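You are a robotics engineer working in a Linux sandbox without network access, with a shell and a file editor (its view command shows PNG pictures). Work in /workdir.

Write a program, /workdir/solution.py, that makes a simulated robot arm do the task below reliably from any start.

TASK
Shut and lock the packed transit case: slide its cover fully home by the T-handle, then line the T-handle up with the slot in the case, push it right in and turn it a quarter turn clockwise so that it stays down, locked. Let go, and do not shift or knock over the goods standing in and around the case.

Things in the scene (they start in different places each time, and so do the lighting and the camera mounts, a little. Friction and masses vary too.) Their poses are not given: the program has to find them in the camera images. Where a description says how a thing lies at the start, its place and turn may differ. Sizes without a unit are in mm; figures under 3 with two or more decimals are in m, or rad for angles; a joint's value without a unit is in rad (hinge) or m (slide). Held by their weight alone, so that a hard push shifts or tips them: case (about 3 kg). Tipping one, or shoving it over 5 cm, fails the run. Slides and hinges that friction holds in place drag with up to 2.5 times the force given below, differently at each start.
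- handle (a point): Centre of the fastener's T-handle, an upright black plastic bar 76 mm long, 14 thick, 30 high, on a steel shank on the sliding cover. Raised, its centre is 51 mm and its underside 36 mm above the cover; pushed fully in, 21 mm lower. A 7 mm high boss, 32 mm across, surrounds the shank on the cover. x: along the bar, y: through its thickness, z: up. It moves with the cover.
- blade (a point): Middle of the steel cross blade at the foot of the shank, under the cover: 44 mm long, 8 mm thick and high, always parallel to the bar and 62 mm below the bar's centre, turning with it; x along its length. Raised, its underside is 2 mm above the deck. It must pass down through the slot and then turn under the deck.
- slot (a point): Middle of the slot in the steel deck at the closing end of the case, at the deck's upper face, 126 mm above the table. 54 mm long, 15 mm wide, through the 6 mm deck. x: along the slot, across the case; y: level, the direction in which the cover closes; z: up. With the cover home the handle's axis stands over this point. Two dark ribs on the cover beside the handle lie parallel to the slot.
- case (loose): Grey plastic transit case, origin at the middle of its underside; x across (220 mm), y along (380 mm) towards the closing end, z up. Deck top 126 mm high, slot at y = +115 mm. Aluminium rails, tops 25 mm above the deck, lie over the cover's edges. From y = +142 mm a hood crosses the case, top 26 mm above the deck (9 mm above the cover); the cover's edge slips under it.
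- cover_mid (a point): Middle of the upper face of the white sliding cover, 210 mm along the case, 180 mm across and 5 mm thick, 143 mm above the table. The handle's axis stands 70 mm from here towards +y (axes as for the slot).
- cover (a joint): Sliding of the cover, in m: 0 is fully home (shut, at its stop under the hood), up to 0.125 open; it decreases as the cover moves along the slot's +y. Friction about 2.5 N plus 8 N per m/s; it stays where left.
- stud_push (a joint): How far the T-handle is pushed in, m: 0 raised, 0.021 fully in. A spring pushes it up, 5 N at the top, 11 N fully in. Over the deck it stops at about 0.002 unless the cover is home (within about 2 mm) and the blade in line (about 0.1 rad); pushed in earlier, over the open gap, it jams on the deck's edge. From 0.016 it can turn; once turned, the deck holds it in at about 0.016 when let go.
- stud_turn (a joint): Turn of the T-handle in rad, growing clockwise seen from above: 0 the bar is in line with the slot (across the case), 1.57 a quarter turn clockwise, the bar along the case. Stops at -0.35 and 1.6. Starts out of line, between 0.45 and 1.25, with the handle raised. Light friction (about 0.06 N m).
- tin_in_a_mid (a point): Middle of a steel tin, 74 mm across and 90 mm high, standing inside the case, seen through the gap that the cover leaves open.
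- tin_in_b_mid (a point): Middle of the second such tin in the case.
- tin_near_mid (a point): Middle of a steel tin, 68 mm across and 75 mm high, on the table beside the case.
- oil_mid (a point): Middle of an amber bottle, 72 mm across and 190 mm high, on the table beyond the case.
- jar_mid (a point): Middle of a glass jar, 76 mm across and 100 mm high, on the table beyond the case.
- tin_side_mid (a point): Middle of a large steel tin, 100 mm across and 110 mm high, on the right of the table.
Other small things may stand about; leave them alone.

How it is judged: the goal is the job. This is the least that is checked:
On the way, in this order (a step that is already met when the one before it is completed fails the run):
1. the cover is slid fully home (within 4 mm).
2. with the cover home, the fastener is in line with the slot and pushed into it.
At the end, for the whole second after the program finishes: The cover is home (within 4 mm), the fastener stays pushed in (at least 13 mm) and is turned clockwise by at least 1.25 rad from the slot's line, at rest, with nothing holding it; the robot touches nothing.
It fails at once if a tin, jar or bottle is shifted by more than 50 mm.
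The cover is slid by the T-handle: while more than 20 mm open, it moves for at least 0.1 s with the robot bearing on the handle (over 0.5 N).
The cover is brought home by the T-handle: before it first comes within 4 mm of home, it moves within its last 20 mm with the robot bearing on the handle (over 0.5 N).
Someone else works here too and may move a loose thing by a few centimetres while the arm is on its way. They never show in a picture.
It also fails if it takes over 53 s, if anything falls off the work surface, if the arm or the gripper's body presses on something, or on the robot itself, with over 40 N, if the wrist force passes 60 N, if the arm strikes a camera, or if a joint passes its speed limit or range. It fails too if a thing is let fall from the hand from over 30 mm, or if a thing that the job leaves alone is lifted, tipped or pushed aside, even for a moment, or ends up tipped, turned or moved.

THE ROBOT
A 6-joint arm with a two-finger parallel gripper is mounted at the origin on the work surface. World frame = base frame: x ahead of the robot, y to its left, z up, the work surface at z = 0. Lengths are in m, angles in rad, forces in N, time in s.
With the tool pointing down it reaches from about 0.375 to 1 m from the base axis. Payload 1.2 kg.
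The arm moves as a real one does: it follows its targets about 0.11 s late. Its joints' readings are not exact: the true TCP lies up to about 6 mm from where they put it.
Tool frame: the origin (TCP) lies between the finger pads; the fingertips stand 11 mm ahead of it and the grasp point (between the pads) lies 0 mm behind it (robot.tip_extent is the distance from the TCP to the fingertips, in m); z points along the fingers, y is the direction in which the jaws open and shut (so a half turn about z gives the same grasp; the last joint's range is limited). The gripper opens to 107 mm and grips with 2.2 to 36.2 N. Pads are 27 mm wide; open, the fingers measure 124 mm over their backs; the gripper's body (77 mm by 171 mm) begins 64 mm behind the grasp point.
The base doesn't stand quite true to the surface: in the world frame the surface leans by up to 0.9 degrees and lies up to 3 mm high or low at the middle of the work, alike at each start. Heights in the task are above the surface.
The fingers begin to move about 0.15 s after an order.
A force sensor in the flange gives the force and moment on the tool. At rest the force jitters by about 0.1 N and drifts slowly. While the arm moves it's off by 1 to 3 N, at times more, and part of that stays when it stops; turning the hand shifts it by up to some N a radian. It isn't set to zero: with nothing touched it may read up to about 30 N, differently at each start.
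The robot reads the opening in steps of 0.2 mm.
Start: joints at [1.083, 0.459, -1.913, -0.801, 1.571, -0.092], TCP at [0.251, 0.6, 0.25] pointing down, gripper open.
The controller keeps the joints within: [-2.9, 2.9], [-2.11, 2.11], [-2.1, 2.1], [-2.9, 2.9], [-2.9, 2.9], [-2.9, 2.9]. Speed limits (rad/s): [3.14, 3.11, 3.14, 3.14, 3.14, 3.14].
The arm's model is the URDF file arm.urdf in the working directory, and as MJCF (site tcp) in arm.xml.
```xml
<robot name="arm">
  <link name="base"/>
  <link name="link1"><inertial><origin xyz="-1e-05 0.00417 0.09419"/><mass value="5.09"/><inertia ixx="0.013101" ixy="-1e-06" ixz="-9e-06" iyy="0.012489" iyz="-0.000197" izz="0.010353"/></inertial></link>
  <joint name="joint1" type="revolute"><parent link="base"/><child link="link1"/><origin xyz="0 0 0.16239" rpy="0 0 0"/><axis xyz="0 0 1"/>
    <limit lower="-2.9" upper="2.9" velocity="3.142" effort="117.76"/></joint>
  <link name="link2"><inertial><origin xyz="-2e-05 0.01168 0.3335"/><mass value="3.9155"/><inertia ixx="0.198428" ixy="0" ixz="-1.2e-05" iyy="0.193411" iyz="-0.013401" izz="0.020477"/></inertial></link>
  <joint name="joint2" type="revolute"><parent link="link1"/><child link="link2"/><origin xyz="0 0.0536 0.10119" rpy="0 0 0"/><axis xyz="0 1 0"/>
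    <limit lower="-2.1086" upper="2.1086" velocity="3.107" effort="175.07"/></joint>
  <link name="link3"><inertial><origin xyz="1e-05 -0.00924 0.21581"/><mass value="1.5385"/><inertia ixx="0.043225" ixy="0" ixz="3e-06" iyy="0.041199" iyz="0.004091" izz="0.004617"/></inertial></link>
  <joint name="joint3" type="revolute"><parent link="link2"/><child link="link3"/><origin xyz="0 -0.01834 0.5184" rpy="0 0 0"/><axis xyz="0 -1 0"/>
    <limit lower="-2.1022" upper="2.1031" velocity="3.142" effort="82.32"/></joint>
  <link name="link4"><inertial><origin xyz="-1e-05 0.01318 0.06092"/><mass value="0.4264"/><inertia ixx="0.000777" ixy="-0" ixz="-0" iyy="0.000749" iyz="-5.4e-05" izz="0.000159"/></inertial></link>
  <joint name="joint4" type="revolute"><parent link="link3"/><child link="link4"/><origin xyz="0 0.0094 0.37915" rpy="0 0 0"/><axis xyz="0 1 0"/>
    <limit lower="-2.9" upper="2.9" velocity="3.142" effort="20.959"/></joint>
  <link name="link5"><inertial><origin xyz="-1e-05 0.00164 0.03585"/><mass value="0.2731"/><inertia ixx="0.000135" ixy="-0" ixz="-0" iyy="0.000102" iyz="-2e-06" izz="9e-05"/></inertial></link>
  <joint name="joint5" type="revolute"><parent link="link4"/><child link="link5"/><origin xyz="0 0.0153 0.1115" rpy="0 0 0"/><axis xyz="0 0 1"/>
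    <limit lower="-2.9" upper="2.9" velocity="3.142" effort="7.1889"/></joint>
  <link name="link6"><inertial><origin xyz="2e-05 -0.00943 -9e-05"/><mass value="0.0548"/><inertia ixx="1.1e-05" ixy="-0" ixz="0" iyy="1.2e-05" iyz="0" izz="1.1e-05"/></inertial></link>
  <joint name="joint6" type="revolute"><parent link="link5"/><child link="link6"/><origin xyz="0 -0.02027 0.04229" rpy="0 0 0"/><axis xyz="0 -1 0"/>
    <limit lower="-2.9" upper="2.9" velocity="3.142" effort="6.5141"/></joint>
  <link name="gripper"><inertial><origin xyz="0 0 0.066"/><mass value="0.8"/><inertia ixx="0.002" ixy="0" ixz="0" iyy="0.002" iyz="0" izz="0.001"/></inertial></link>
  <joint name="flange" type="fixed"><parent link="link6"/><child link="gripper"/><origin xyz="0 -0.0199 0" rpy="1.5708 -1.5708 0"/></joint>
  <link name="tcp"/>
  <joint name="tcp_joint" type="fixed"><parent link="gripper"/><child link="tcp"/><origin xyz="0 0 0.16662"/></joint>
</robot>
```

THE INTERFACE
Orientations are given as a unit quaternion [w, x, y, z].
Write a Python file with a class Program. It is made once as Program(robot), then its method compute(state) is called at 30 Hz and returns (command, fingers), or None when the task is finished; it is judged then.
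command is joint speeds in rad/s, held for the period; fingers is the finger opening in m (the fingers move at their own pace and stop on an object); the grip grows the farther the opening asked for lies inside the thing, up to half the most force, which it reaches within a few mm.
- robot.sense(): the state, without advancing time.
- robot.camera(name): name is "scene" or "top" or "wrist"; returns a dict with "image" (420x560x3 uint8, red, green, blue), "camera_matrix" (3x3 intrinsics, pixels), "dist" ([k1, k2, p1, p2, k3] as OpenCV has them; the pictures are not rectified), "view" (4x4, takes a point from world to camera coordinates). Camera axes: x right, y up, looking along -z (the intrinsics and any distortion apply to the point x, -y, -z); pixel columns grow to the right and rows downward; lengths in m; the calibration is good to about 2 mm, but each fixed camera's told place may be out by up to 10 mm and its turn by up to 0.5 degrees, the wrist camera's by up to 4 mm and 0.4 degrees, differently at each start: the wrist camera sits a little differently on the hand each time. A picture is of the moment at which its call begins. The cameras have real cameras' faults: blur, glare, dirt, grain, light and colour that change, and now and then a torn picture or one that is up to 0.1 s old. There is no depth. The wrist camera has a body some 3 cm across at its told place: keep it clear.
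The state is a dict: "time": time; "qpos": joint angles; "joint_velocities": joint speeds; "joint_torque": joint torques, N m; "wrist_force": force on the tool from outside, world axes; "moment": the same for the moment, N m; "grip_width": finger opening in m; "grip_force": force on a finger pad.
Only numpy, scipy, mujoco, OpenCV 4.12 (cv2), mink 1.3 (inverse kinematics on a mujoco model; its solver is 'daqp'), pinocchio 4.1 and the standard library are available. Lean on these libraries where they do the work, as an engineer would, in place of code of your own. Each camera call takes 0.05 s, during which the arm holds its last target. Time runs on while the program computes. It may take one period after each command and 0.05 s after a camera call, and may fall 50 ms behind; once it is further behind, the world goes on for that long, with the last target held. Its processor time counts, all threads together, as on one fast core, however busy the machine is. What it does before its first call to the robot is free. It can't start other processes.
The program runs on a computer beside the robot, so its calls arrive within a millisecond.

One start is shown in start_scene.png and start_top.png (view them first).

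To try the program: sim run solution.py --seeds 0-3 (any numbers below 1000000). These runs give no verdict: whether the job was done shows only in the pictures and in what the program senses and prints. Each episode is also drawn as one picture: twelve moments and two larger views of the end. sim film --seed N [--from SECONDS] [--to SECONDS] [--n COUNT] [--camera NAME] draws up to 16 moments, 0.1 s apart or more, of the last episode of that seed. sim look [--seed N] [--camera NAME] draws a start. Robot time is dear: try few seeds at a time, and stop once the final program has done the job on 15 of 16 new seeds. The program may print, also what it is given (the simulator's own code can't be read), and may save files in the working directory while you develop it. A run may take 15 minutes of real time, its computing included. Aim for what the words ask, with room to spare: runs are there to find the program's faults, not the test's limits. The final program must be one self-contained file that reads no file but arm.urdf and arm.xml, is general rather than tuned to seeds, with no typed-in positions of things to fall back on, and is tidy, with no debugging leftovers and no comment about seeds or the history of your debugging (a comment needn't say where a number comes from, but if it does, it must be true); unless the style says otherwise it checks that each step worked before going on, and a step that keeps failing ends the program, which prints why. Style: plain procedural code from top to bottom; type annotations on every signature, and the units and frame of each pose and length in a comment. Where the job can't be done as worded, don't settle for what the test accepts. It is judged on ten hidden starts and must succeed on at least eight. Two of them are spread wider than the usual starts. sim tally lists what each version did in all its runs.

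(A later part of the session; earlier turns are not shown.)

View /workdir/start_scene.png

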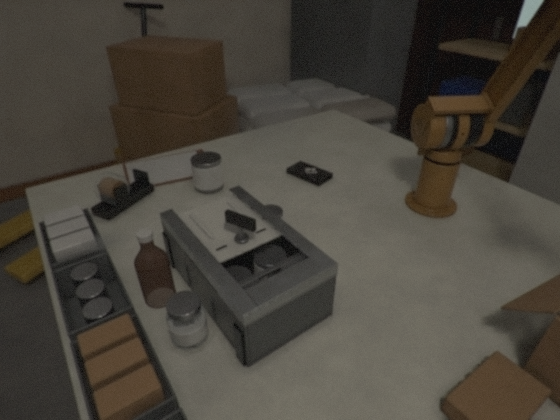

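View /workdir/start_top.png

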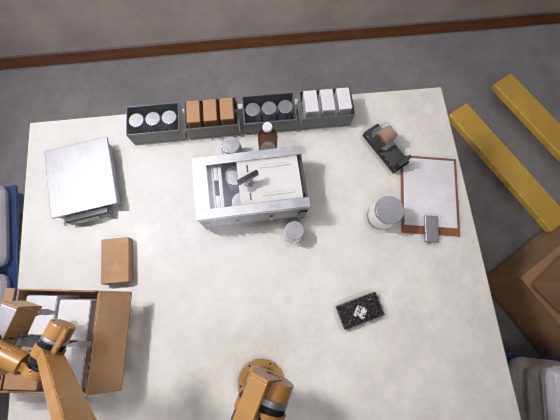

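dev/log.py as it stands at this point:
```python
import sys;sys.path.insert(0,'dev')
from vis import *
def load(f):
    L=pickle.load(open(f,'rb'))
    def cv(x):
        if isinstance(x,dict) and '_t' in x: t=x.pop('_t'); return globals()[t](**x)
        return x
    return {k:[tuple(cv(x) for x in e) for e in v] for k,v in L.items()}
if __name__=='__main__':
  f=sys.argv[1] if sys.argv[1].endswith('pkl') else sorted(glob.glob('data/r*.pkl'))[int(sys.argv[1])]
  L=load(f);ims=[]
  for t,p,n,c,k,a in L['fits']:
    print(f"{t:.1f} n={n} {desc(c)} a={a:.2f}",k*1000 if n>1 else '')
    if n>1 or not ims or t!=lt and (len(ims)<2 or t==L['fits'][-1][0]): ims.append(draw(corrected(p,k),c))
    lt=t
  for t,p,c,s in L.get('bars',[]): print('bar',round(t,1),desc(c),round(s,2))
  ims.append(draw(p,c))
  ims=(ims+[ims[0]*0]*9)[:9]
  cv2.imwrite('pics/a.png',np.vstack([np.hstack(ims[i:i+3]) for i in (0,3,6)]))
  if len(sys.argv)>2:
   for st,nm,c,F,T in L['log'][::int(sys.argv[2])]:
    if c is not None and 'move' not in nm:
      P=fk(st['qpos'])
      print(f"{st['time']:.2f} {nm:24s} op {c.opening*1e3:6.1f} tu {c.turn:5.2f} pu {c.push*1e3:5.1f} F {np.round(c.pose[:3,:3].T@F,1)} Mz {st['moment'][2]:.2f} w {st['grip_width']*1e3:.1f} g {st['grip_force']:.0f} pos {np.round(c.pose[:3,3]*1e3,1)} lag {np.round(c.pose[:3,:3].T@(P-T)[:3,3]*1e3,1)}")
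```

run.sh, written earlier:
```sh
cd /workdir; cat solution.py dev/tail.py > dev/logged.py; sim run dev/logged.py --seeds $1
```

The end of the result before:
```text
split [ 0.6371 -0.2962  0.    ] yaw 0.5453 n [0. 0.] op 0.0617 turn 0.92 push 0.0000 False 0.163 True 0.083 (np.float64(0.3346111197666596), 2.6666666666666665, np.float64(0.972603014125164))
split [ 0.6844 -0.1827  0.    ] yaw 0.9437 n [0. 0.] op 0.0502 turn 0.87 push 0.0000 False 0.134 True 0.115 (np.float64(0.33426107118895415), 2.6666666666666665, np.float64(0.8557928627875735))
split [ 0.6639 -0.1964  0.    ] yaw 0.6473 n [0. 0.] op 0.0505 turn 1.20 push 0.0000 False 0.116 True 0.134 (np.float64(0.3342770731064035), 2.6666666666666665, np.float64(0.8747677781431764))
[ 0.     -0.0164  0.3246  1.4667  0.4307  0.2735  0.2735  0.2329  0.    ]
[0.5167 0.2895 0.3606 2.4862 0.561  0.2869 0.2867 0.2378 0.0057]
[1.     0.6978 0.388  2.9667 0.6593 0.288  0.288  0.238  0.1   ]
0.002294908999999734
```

```bash
cd /workdir; bash dev/run.sh 1,3,5,6; python dev/summ.py 4 v
```

View /workdir/pics/a.png

```text
seed 1: ran (28.77 s, 1.15 s of it while the program computed)
  peaks (forces smoothed over 0.04 s; joint_speed as a share of its limit): {'wrist_N': 16.29, 'joint_speed': 0.7}
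  printed:
    Shut and locked: cover -0.0 mm open, handle 16 mm in, turned 1.56 rad.
    /workdir/data/r1799223669586522637.pkl
seed 3: ran (28.54 s, 1.02 s of it while the program computed)
  peaks (forces smoothed over 0.04 s; joint_speed as a share of its limit): {'wrist_N': 15.79, 'joint_speed': 0.7}
  printed:
    Shut and locked: cover -0.1 mm open, handle 15 mm in, turned 1.56 rad.
    /workdir/data/r1799223670725238172.pkl
seed 5: ran (36.32 s, 1.73 s of it while the program computed)
  peaks (forces smoothed over 0.04 s; joint_speed as a share of its limit): {'wrist_N': 15.52, 'joint_speed': 0.7}
  printed:
    Attempt failed at 16.4 s: the handle resists its turn.
    Attempt failed at 33.2 s: the handle resists its turn.
    Giving up: no time is left for another attempt.
    /workdir/data/r1799223684657091782.pkl
seed 6: ran (29.71 s, 1.26 s of it while the program computed)
  peaks (forces smoothed over 0.04 s; joint_speed as a share of its limit): {'wrist_N': 15.9, 'joint_speed': 0.7}
  printed:
    Shut and locked: cover 0.8 mm open, handle 15 mm in, turned 1.54 rad.
    /workdir/data/r1799223675319930186.pkl
seed 1 drawn, picture: /workdir/pics/film_17_1.png
seed 3 drawn, picture: /workdir/pics/film_17_3.png
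seed 5 drawn, picture: /workdir/pics/film_17_5.png
seed 6 drawn, picture: /workdir/pics/film_17_6.png
4 run
86522637.pkl agree 0.95 0.97 0.88 0.88 0.98 0.88 0.79 0.81 0.90 0.93 | bars (0.78,0,0.69) (0.78,-1,0.75) (1.56,16,0.70)
    [ 0.5641 -0.0308  0.0009] yaw 0.3979 n [0.0008 0.0117] op 0.0828 turn 0.78 push 0.0000 [ 2.1 -1.1 -1.5  0.6  0.5  0.1 -0.1  4. ]
    top err [-9.1 11. ] grasp chk [-0.  -0.3] end shift [0.2 0.8] 0.0008
       11.9 grip_handle/ease             peak [1.  0.7 0.8] end [-0.5 -0.7  0.1] hand [ -0.1 -83.1  -0.1] op 82.8 pu 0.0 w 13.9
       14.1 slide_home/drive             peak [1.6 6.7 1.2] end [ 1.5 -5.5  0.5] hand [ 0.4 -5.5  0.1] op 3.0 pu 0.0 w 13.9
       15.7 slide_home/press_home        peak [1.6 9.1 1.2] end [ 0.9 -6.5  0.9] hand [0.4 0.6 0.2] op 0.0 pu 0.0 w 13.9
       16.9 enter_slot/drive             peak [1.5 5.9 2.3] end [ 1.2 -2.5 -1.4] hand [ 0.2 -0.2  0.2] op 0.0 pu 0.0 w 13.9
       18.0 enter_slot/press_home        peak [1.3 9.2 3.2] end [ 1.  -6.5  1.8] hand [0.2 0.4 0.1] op 0.0 pu 0.0 w 13.9
       19.2 enter_slot/drive             peak [1.7 6.2 8.7] end [ 0.5 -1.8  8.7] hand [  0.2   0.1 -13.6] op 0.0 pu 16.0 w 13.9
       20.8 push_right_in/drive          peak [ 1.7  2.  16.1] end [ 1.7 -1.7 15.2] hand [  0.2   0.1 -21. ] op 0.0 pu 22.4 w 13.9
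       23.0 turn_to_lock/drive           peak [ 2.7  2.5 14.3] end [ 2.   1.5 10.9] hand [  0.8   0.6 -20.8] op 0.0 pu 22.4 w 13.9
       23.2 turn_to_lock/ease            peak [ 1.6  1.8 10.9] end [ 1.6  1.3 10.7] hand [  0.8   0.6 -20.7] op 0.0 pu 22.4 w 13.9
       24.3 turn_to_lock/follow_handle   peak [ 2.   1.4 10.8] end [0.3 1.3 4. ] hand [  0.9   0.6 -15.7] op 0.0 pu 14.7 w 13.9
25238172.pkl agree 0.96 0.96 0.93 0.90 0.99 0.88 0.78 0.78 0.77 0.64 | bars (0.82,-1,0.70) (0.80,1,0.77) (1.56,15,0.74)
    [ 0.5863 -0.1546  0.002 ] yaw 0.2616 n [0.0007 0.0103] op 0.0707 turn 0.82 push 0.0000 [-0.9  1.3 -0.6  3.9  1.7 -0.   1.8 -0.1]
    top err [-1.4 -9. ] grasp chk [-0.2 -0.2] end shift [-0.3 -0.4] -0.0009
       11.9 grip_handle/ease             peak [2.9 2.2 0.7] end [-1.9 -1.2 -0.3] hand [ -0.3 -71.1  -0.1] op 70.7 pu 0.0 w 13.9
       13.9 slide_home/drive             peak [2.1 5.7 1.7] end [-0.5 -5.  -0.8] hand [ 0.  -3.7 -0.1] op 3.0 pu 0.0 w 13.9
       15.1 slide_home/press_home        peak [0.6 9.  1.7] end [-0.1 -6.6 -1.7] hand [ 0.  -0.4 -0.1] op 0.0 pu 0.0 w 13.9
       16.3 enter_slot/drive             peak [0.7 6.4 3.6] end [-0.2 -1.6 -0.9] hand [ 0.  -0.6 -0.1] op 0.0 pu 0.0 w 13.9
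       17.6 enter_slot/press_home        peak [1.3 9.  4.7] end [ 0.7 -6.6  0.9] hand [-0.  -0.2 -0.1] op 0.0 pu 0.0 w 13.9
       18.9 enter_slot/drive             peak [1.5 6.2 8.8] end [ 0.2 -1.8  8.8] hand [  0.   -0.5 -13.1] op 0.0 pu 16.0 w 13.9
       20.6 push_right_in/drive          peak [ 0.7  2.  16.1] end [ 0.7 -1.8 15.3] hand [ -0.   -0.6 -21.3] op 0.0 pu 23.3 w 13.9
       22.8 turn_to_lock/drive           peak [ 1.6  2.3 15.1] end [ 0.5 -1.1 12.8] hand [ -0.1  -0.8 -21.2] op 0.0 pu 23.3 w 13.9
       23.0 turn_to_lock/ease            peak [ 0.5  1.5 13.1] end [ 0.4 -1.5 12.8] hand [ -0.1  -0.8 -21.2] op 0.0 pu 23.3 w 13.9
       24.1 turn_to_lock/follow_handle   peak [ 1.1  1.8 12.7] end [-0.1 -0.8  4.9] hand [ -0.   -0.8 -16. ] op 0.0 pu 15.4 w 13.9
19930186.pkl agree 0.92 0.90 0.89 0.89 0.81 0.88 1.00 0.83 0.86 0.96 | bars (0.97,-1,0.75) (0.95,-2,0.73) (1.54,15,0.69)
    [0.5145 0.0018 0.001 ] yaw -0.0529 n [-0.0024  0.0142] op 0.1197 turn 0.97 push 0.0000 [-0.9  0.3 -0.2  1.9 -1.8 -0.5 -0.   0.6]
    top err [-7.  -2.7] grasp chk [ 0.1 -0. ] end shift [0.6 2.5] 0.0008
       12.0 grip_handle/ease             peak [1.  0.8 1.1] end [-1.  -0.7 -0.1] hand [  -0.1 -119.9   -0. ] op 119.7 pu 0.0 w 13.9
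       14.9 slide_home/drive             peak [2.4 4.5 3.9] end [ 2.  -3.5  0.9] hand [ 0.3 -3.6  0.5] op 3.0 pu 0.0 w 13.9
       16.5 slide_home/press_home        peak [2.3 7.6 1. ] end [-0.1 -5.8  0.6] hand [0.5 2.  0.5] op 0.0 pu 0.0 w 13.9
       17.9 enter_slot/drive             peak [1.4 5.6 3.1] end [ 0.3 -2.3  1.3] hand [0.2 1.4 0.5] op 0.0 pu 0.0 w 13.9
       18.9 enter_slot/press_home        peak [2.3 7.3 4.3] end [-2.  -5.5 -1.6] hand [0.2 1.6 0.5] op 0.0 pu 0.0 w 13.9
       20.1 enter_slot/drive             peak [1.9 5.2 8.9] end [-1.4 -1.1  8.7] hand [  0.1   1.4 -13. ] op 0.0 pu 16.0 w 13.9
       21.8 push_right_in/drive          peak [ 1.9  1.8 16. ] end [-0.3 -1.1 15.4] hand [  0.1   1.4 -20.7] op 0.0 pu 22.6 w 13.9
       23.9 turn_to_lock/drive           peak [ 2.2  1.5 14.9] end [ 2.2  0.7 11.8] hand [  0.4   1.7 -20.6] op 0.0 pu 22.6 w 13.9
       24.1 turn_to_lock/ease            peak [ 2.3  1.3 12.3] end [ 1.9  0.7 11.8] hand [  0.5   1.7 -20.6] op 0.0 pu 22.6 w 13.9
       25.2 turn_to_lock/follow_handle   peak [ 1.9  1.2 11.7] end [0.3 1.  4.2] hand [  0.5   1.7 -15.4] op 0.0 pu 14.9 w 13.9
57091782.pkl agree 0.92 0.83 0.88 0.88 0.99 0.86 0.79 0.80 0.84 0.99 0.93 0.96 0.97 0.95 0.87 0.87 0.87 | bars (0.76,-1,0.71) (0.73,0,0.50) (0.20,0,0.83) (0.16,-1,0.65)
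    [ 0.5186  0.0892 -0.0037] yaw -0.1439 n [-0.0003  0.0117] op 0.0006 turn 0.20 push 0.0000 [-0.9  2.6  0.3 -0.4 -1.8 -4.1 -1.9  3.3]
    top err [-1.8 -3.7] grasp chk [0. 0.] end shift [-0.2 -0.9] -0.0042
       11.9 grip_handle/ease             peak [0.8 1.  0.8] end [-0.2 -0.6  0.1] hand [  0.2 -68.4   0.8] op 68.0 pu 0.0 w 13.9
       13.8 slide_home/drive             peak [2.2 7.6 4.4] end [-1.2 -6.6 -0.8] hand [ 0.5 -6.   1. ] op 3.0 pu 0.0 w 13.9
       15.5 slide_home/press_home        peak [ 1.9 10.3  2.4] end [-0.9 -7.2  2.4] hand [0.4 0.2 1. ] op 0.0 pu 0.0 w 13.9
       16.3 enter_slot/drive             peak [0.9 6.5 2.2] end [-0.4 -3.   1.6] hand [ 0.3 -0.4  1. ] op 0.0 pu 0.0 w 13.9
       26.6 grip_handle/ease             peak [0.5 0.6 0.4] end [-0.3 -0.1 -0. ] hand [ 0.1 -0.6 -0.1] op 0.6 pu 0.0 w 13.9
       27.8 slide_home/press_home        peak [ 2.1 10.4  3.8] end [-1.  -7.2  1.7] hand [ 0.2 -0.2 -0.1] op 0.0 pu 0.0 w 13.9
       28.1 enter_slot/drive             peak [1.4 6.7 1.9] end [-0.9 -3.8  1.2] hand [ 0.1 -0.5 -0.1] op 0.0 pu 0.0 w 13.9
       29.1 enter_slot/press_home        peak [ 1.6 10.5  2.4] end [-0.7 -7.5  2.4] hand [ 0.2 -0.3 -0.1] op 0.0 pu 0.0 w 13.9
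       30.4 enter_slot/drive             peak [0.7 7.  8.5] end [ 0.3 -1.7  8.4] hand [  0.   -0.7 -13.3] op 0.0 pu 16.0 w 13.9
       32.1 push_right_in/drive          peak [ 0.8  1.9 15.5] end [ 0.8 -1.  14.9] hand [ -0.   -0.7 -21.3] op 0.0 pu 23.1 w 13.9
       33.2 turn_to_lock/drive           peak [ 2.3  1.3 14.7] end [ 2.1  0.7 11.2] hand [  0.1  -0.3 -21.2] op 0.0 pu 23.1 w 13.9
```

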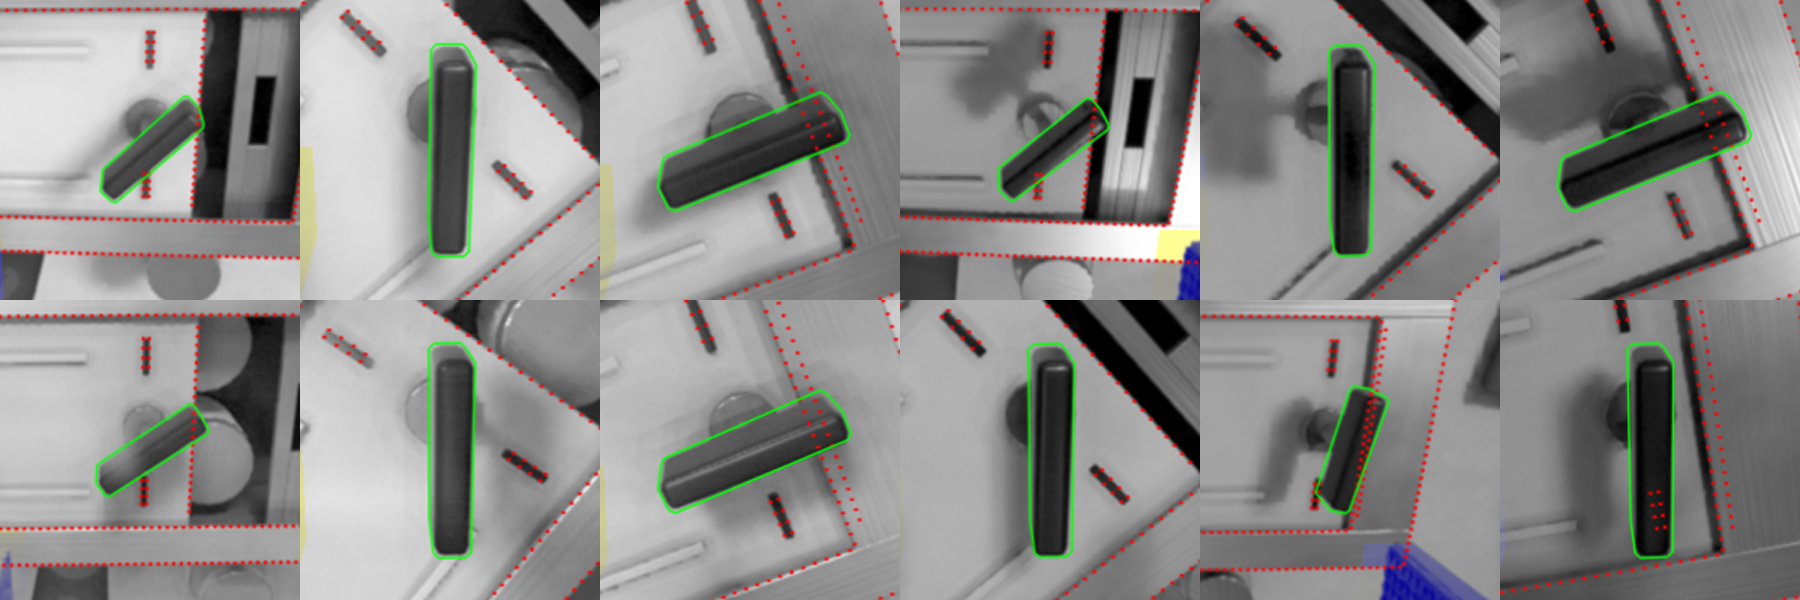

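```bash
cd /workdir; cat > dev/t.py <<'E'
import sys;sys.path.insert(0,'dev')
from log import *
fs=sorted(glob.glob('data/r*.pkl'))
L=load(fs[-1])
for st,nm,c,F,T in L['log'][::8]:
    if 3.5<st['time']<17.5 or st['time']>31: print(f"{st['time']:.1f} {nm:26s} q6 {st['qpos'][5]:.2f}",st['moment'],round(st['grip_width'],4))
L=load(fs[-2]);c0=[x for x in L['fits'] if x[2]>1][-1][3]
for st,nm,c,F,T in L['log'][::2]:
    if 'press' in nm: print(f"{st['time']:.1f} {nm:26s}",np.round(c0.pose[:3,:3].T@F,1),np.round((transform(np.linalg.inv(c0.pose),fk(st['qpos'])[:3,3])[1]-SLOT_Y)*1e3,2),np.round((transform(np.linalg.inv(c0.pose),T[:3,3])[1]-SLOT_Y)*1e3,2))
for t,p,n,c,k,a in L['fits']:print(f"{t:.1f} n={n} {desc(c)} a={a:.2f}")
E
python dev/t.py
```

View /workdir/pics/film_17_6.png

```text
3.6 overview/move              q6 0.12 [ 0.8635  0.864  -1.0866] 0.1067
3.8 overview/move              q6 0.16 [-0.4063  0.5454 -1.0394] 0.1067
4.1 overview/move              q6 0.19 [-1.214   0.1679 -0.6643] 0.1067
4.4 overview/move              q6 0.20 [-1.4384  0.027  -0.5139] 0.1067
4.6 measure/move               q6 0.20 [-1.4517  0.0219 -0.509 ] 0.1067
5.2 measure/move               q6 0.12 [-1.5581  0.0379 -0.6113] 0.1067
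5.4 measure/move               q6 -0.08 [-1.5068 -0.1028 -0.6901] 0.1067
5.7 measure/move               q6 -0.10 [-1.563  -0.0912 -0.7167] 0.1067
6.2 measure/move               q6 -0.08 [-1.5473 -0.0923 -0.6821] 0.1067
6.5 measure/move               q6 0.17 [-1.4866 -0.1022 -0.4452] 0.1067
6.8 measure/move               q6 0.66 [-1.3547 -0.1253  0.0197] 0.1067
7.0 measure/move               q6 1.24 [-1.2583 -0.2173  0.5407] 0.1067
7.3 measure/move               q6 1.69 [-1.227  -0.3226  0.7944] 0.1067
7.6 measure/move               q6 1.86 [-1.2219 -0.3692  0.8575] 0.1067
7.8 measure/move               q6 1.87 [-1.2318 -0.3643  0.8768] 0.1067
8.4 measure/move               q6 1.74 [-1.2363 -0.3446  0.833 ] 0.1067
8.7 measure/move               q6 1.23 [-1.2696 -0.2403  0.5784] 0.1067
8.9 measure/move               q6 1.06 [-1.3114 -0.1942  0.4115] 0.1067
9.6 grip_handle/move           q6 1.06 [-1.3002 -0.1913  0.4131] 0.1067
9.8 grip_handle/move           q6 1.05 [-1.2815 -0.1795  0.39  ] 0.1067
10.1 grip_handle/move           q6 1.04 [-1.2993 -0.1944  0.3909] 0.1067
10.3 grip_handle/move           q6 1.03 [-1.2964 -0.1905  0.3859] 0.1067
10.6 grip_handle/move           q6 1.03 [-1.3    -0.1952  0.3766] 0.1067
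11.0 grip_handle/ease           q6 1.03 [-1.3012 -0.1847  0.3846] 0.1022
11.3 grip_handle/ease           q6 1.03 [-1.3013 -0.1878  0.3921] 0.0493
11.6 grip_handle/ease           q6 1.03 [-1.3326 -0.1146  0.2809] 0.0139
11.8 grip_handle/ease           q6 1.03 [-1.3264 -0.1353  0.2897] 0.0139
12.1 slide_home/drive           q6 1.03 [-1.7918  0.0536  0.3056] 0.0139
12.4 slide_home/drive           q6 1.04 [-2.4511  0.2401  0.3227] 0.0139
12.6 slide_home/drive           q6 1.07 [-2.4887  0.2438  0.3169] 0.0139
12.9 slide_home/drive           q6 1.09 [-2.4481  0.2166  0.3381] 0.0139
13.2 slide_home/drive           q6 1.11 [-2.4595  0.2388  0.3286] 0.0139
13.4 slide_home/drive           q6 1.13 [-2.3843  0.1347  0.3073] 0.0139
13.7 slide_home/drive           q6 1.13 [-2.4015  0.2043  0.3214] 0.0139
14.0 slide_home/press_home      q6 1.13 [-2.3858  0.1825  0.3244] 0.0139
14.2 slide_home/press_home      q6 1.14 [-2.3896  0.2107  0.3278] 0.0139
14.5 slide_home/press_home      q6 1.14 [-2.3883  0.2063  0.3229] 0.0139
14.8 slide_home/press_home      q6 1.14 [-2.3965  0.2195  0.3182] 0.0139
15.0 slide_home/press_home      q6 1.14 [-2.7184  0.2507  0.3163] 0.0139
15.3 slide_home/press_home      q6 1.15 [-3.0596  0.3272  0.3213] 0.0139
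15.6 enter_slot/drive           q6 1.14 [-2.3167  0.0194  0.3159] 0.0139
15.8 enter_slot/drive           q6 1.06 [-2.024  -0.0637  0.2093] 0.0139
16.1 enter_slot/drive           q6 0.86 [-1.8692 -0.0578 -0.0069] 0.0139
16.4 let_go/wait                q6 0.64 [-1.8136 -0.0573 -0.2246] 0.0139
16.6 let_go/wait                q6 0.56 [-1.429  -0.1112 -0.1795] 0.0302
16.9 let_go/zero_force          q6 0.56 [-1.43   -0.1039 -0.1961] 0.0854
17.2 let_go/move                q6 0.56 [-1.4134 -0.119  -0.1922] 0.1067
17.4 let_go/move                q6 0.56 [-1.4072 -0.0961 -0.1765] 0.1067
31.1 push_right_in/drive        q6 0.41 [-1.7917 -0.1503 -0.4469] 0.0139
31.4 push_right_in/drive        q6 0.41 [-1.7783 -0.1425 -0.46  ] 0.0139
31.6 push_right_in/drive        q6 0.41 [-1.7705 -0.136  -0.4551] 0.0139
31.9 push_right_in/drive        q6 0.41 [-1.7241 -0.2553 -0.4639] 0.0139
32.2 turn_to_lock/drive         q6 0.41 [-1.6914 -0.3937 -0.4593] 0.0139
32.5 turn_to_lock/drive         q6 0.49 [-1.5889 -0.4016 -0.1633] 0.0139
32.7 turn_to_lock/drive         q6 0.69 [-1.4173 -0.4675  0.049 ] 0.0139
33.0 turn_to_lock/drive         q6 0.90 [-1.2798 -0.5128  0.2656] 0.0139
33.2 let_go/wait                q6 1.12 [-1.1649 -0.5509  0.4723] 0.0139
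33.5 let_go/zero_force          q6 1.17 [-1.3055 -0.1739  0.4081] 0.0366
33.8 let_go/zero_force          q6 1.17 [-1.3071 -0.1881  0.4049] 0.0923
34.0 let_go/move                q6 1.17 [-1.2774 -0.1814  0.4067] 0.1067
34.3 let_go/move                q6 1.17 [-1.2758 -0.1983  0.4109] 0.1067
34.6 let_go/move                q6 1.17 [-1.2952 -0.1928  0.4032] 0.1067
34.9 let_go/move                q6 1.17 [-1.2827 -0.1846  0.3998] 0.1067
15.0 slide_home/press_home      [ 2.  -3.5  0.9] -3.38 -2.97
15.0 slide_home/press_home      [ 2.3 -3.5  0.8] -3.06 -2.84
15.1 slide_home/press_home      [ 2.  -3.4  0.7] -2.93 -2.6
15.2 slide_home/press_home      [ 1.9 -3.5  0.3] -2.8 -2.25
15.2 slide_home/press_home      [ 1.9 -3.7  0.7] -2.58 -1.85
15.3 slide_home/press_home      [ 1.6 -3.6  0.5] -2.25 -1.45
15.4 slide_home/press_home      [ 1.7 -3.4  0.7] -1.85 -1.05
15.4 slide_home/press_home      [ 1.5 -3.2  0.5] -1.43 -0.65
15.5 slide_home/press_home      [ 1.6 -3.5  0.5] -1.02 -0.25
15.6 slide_home/press_home      [ 1.1 -3.2  0.5] -0.61 0.15
15.6 slide_home/press_home      [ 1.4 -3.6  0.6] -0.21 0.55
15.7 slide_home/press_home      [ 1.1 -3.2  0.6] 0.2 0.95
15.8 slide_home/press_home      [ 1.2 -3.5  0.3] 0.59 1.35
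15.8 slide_home/press_home      [ 1.1 -3.6  0.2] 0.99 1.75
15.9 slide_home/press_home      [ 1.1 -3.4  0. ] 1.39 2.15
16.0 slide_home/press_home      [ 0.9 -3.6  0.5] 1.78 2.55
16.0 slide_home/press_home      [ 1.  -5.   0.3] 1.9 2.95
16.1 slide_home/press_home      [ 0.5 -6.2  0.1] 1.97 3.35
16.2 slide_home/press_home      [ 0.5 -7.2  0.3] 2.03 3.05
16.2 slide_home/press_home      [ 0.7 -7.6  0.6] 2.05 2.73
16.3 slide_home/press_home      [ 0.7 -7.4  0.4] 2.05 2.41
16.4 slide_home/press_home      [ 0.6 -7.2  0.5] 2.04 2.1
16.4 slide_home/press_home      [ 0.5 -6.3  0.6] 2.0 1.84
16.5 slide_home/press_home      [-0.1 -5.8  0.6] 1.96 1.6
17.9 enter_slot/press_home      [ 0.1 -2.7  2. ] 1.4 0.43
18.0 enter_slot/press_home      [-0.2 -2.4  1.4] 1.39 0.56
18.0 enter_slot/press_home      [-0.4 -2.1  1.1] 1.37 0.8
18.1 enter_slot/press_home      [-0.4 -2.4  0.5] 1.37 1.15
18.2 enter_slot/press_home      [-0.9 -2.  -0.1] 1.36 1.55
18.2 enter_slot/press_home      [-1.  -1.7 -0.1] 1.36 1.95
18.3 enter_slot/press_home      [-0.6 -2.4 -0.1] 1.4 2.35
18.4 enter_slot/press_home      [-1.1 -3.4 -1. ] 1.48 2.75
18.4 enter_slot/press_home      [-1.5 -5.  -2.5] 1.56 3.15
18.5 enter_slot/press_home      [-2.1 -6.5 -3.4] 1.65 3.21
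18.6 enter_slot/press_home      [-1.9 -7.1 -4.1] 1.7 2.92
18.6 enter_slot/press_home      [-1.9 -7.3 -4.1] 1.71 2.62
18.7 enter_slot/press_home      [-2.1 -7.1 -4.1] 1.7 2.32
18.8 enter_slot/press_home      [-2.3 -6.6 -3.9] 1.67 2.04
18.8 enter_slot/press_home      [-2.  -5.7 -2.1] 1.64 1.8
0.4 n=1 [ 0.5075 -0.0009  0.0024] yaw -0.0561 n [-0.0005  0.0003] op 0.1203 turn 0.00 push 0.0000 a=0.92
4.7 n=1 [0.5147 0.0057 0.0022] yaw -0.0508 n [0.0001 0.0041] op 0.1206 turn 0.00 push 0.0000 a=0.90
5.9 n=1 [0.5141 0.0058 0.0021] yaw -0.0528 n [0.0001 0.0041] op 0.1209 turn 0.97 push 0.0000 a=0.89
5.9 n=2 [0.5142 0.0049 0.0017] yaw -0.0534 n [0.0011 0.0078] op 0.1213 turn 0.97 push 0.0000 a=0.89
8.0 n=1 [ 0.5136 -0.0053  0.0017] yaw -0.0520 n [0.0011 0.0078] op 0.1115 turn 0.97 push 0.0000 a=0.81
8.0 n=3 [0.5144 0.0043 0.0009] yaw -0.0533 n [0.0008 0.0118] op 0.1215 turn 0.97 push 0.0000 a=0.88
9.2 n=1 [0.5144 0.0021 0.0009] yaw -0.0528 n [0.0008 0.0118] op 0.1195 turn 0.97 push 0.0000 a=1.00
9.2 n=4 [0.5145 0.0018 0.001 ] yaw -0.0529 n [-0.0024  0.0142] op 0.1197 turn 0.97 push 0.0000 a=0.83
10.8 n=1 [0.5146 0.0013 0.001 ] yaw -0.0525 n [-0.0024  0.0142] op 0.1192 turn 0.95 push 0.0000 a=0.86
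28.2 n=1 [0.5151 0.0043 0.0013] yaw -0.0521 n [-0.0024  0.0142] op 0.0008 turn 1.57 push 0.0149 a=0.96
```

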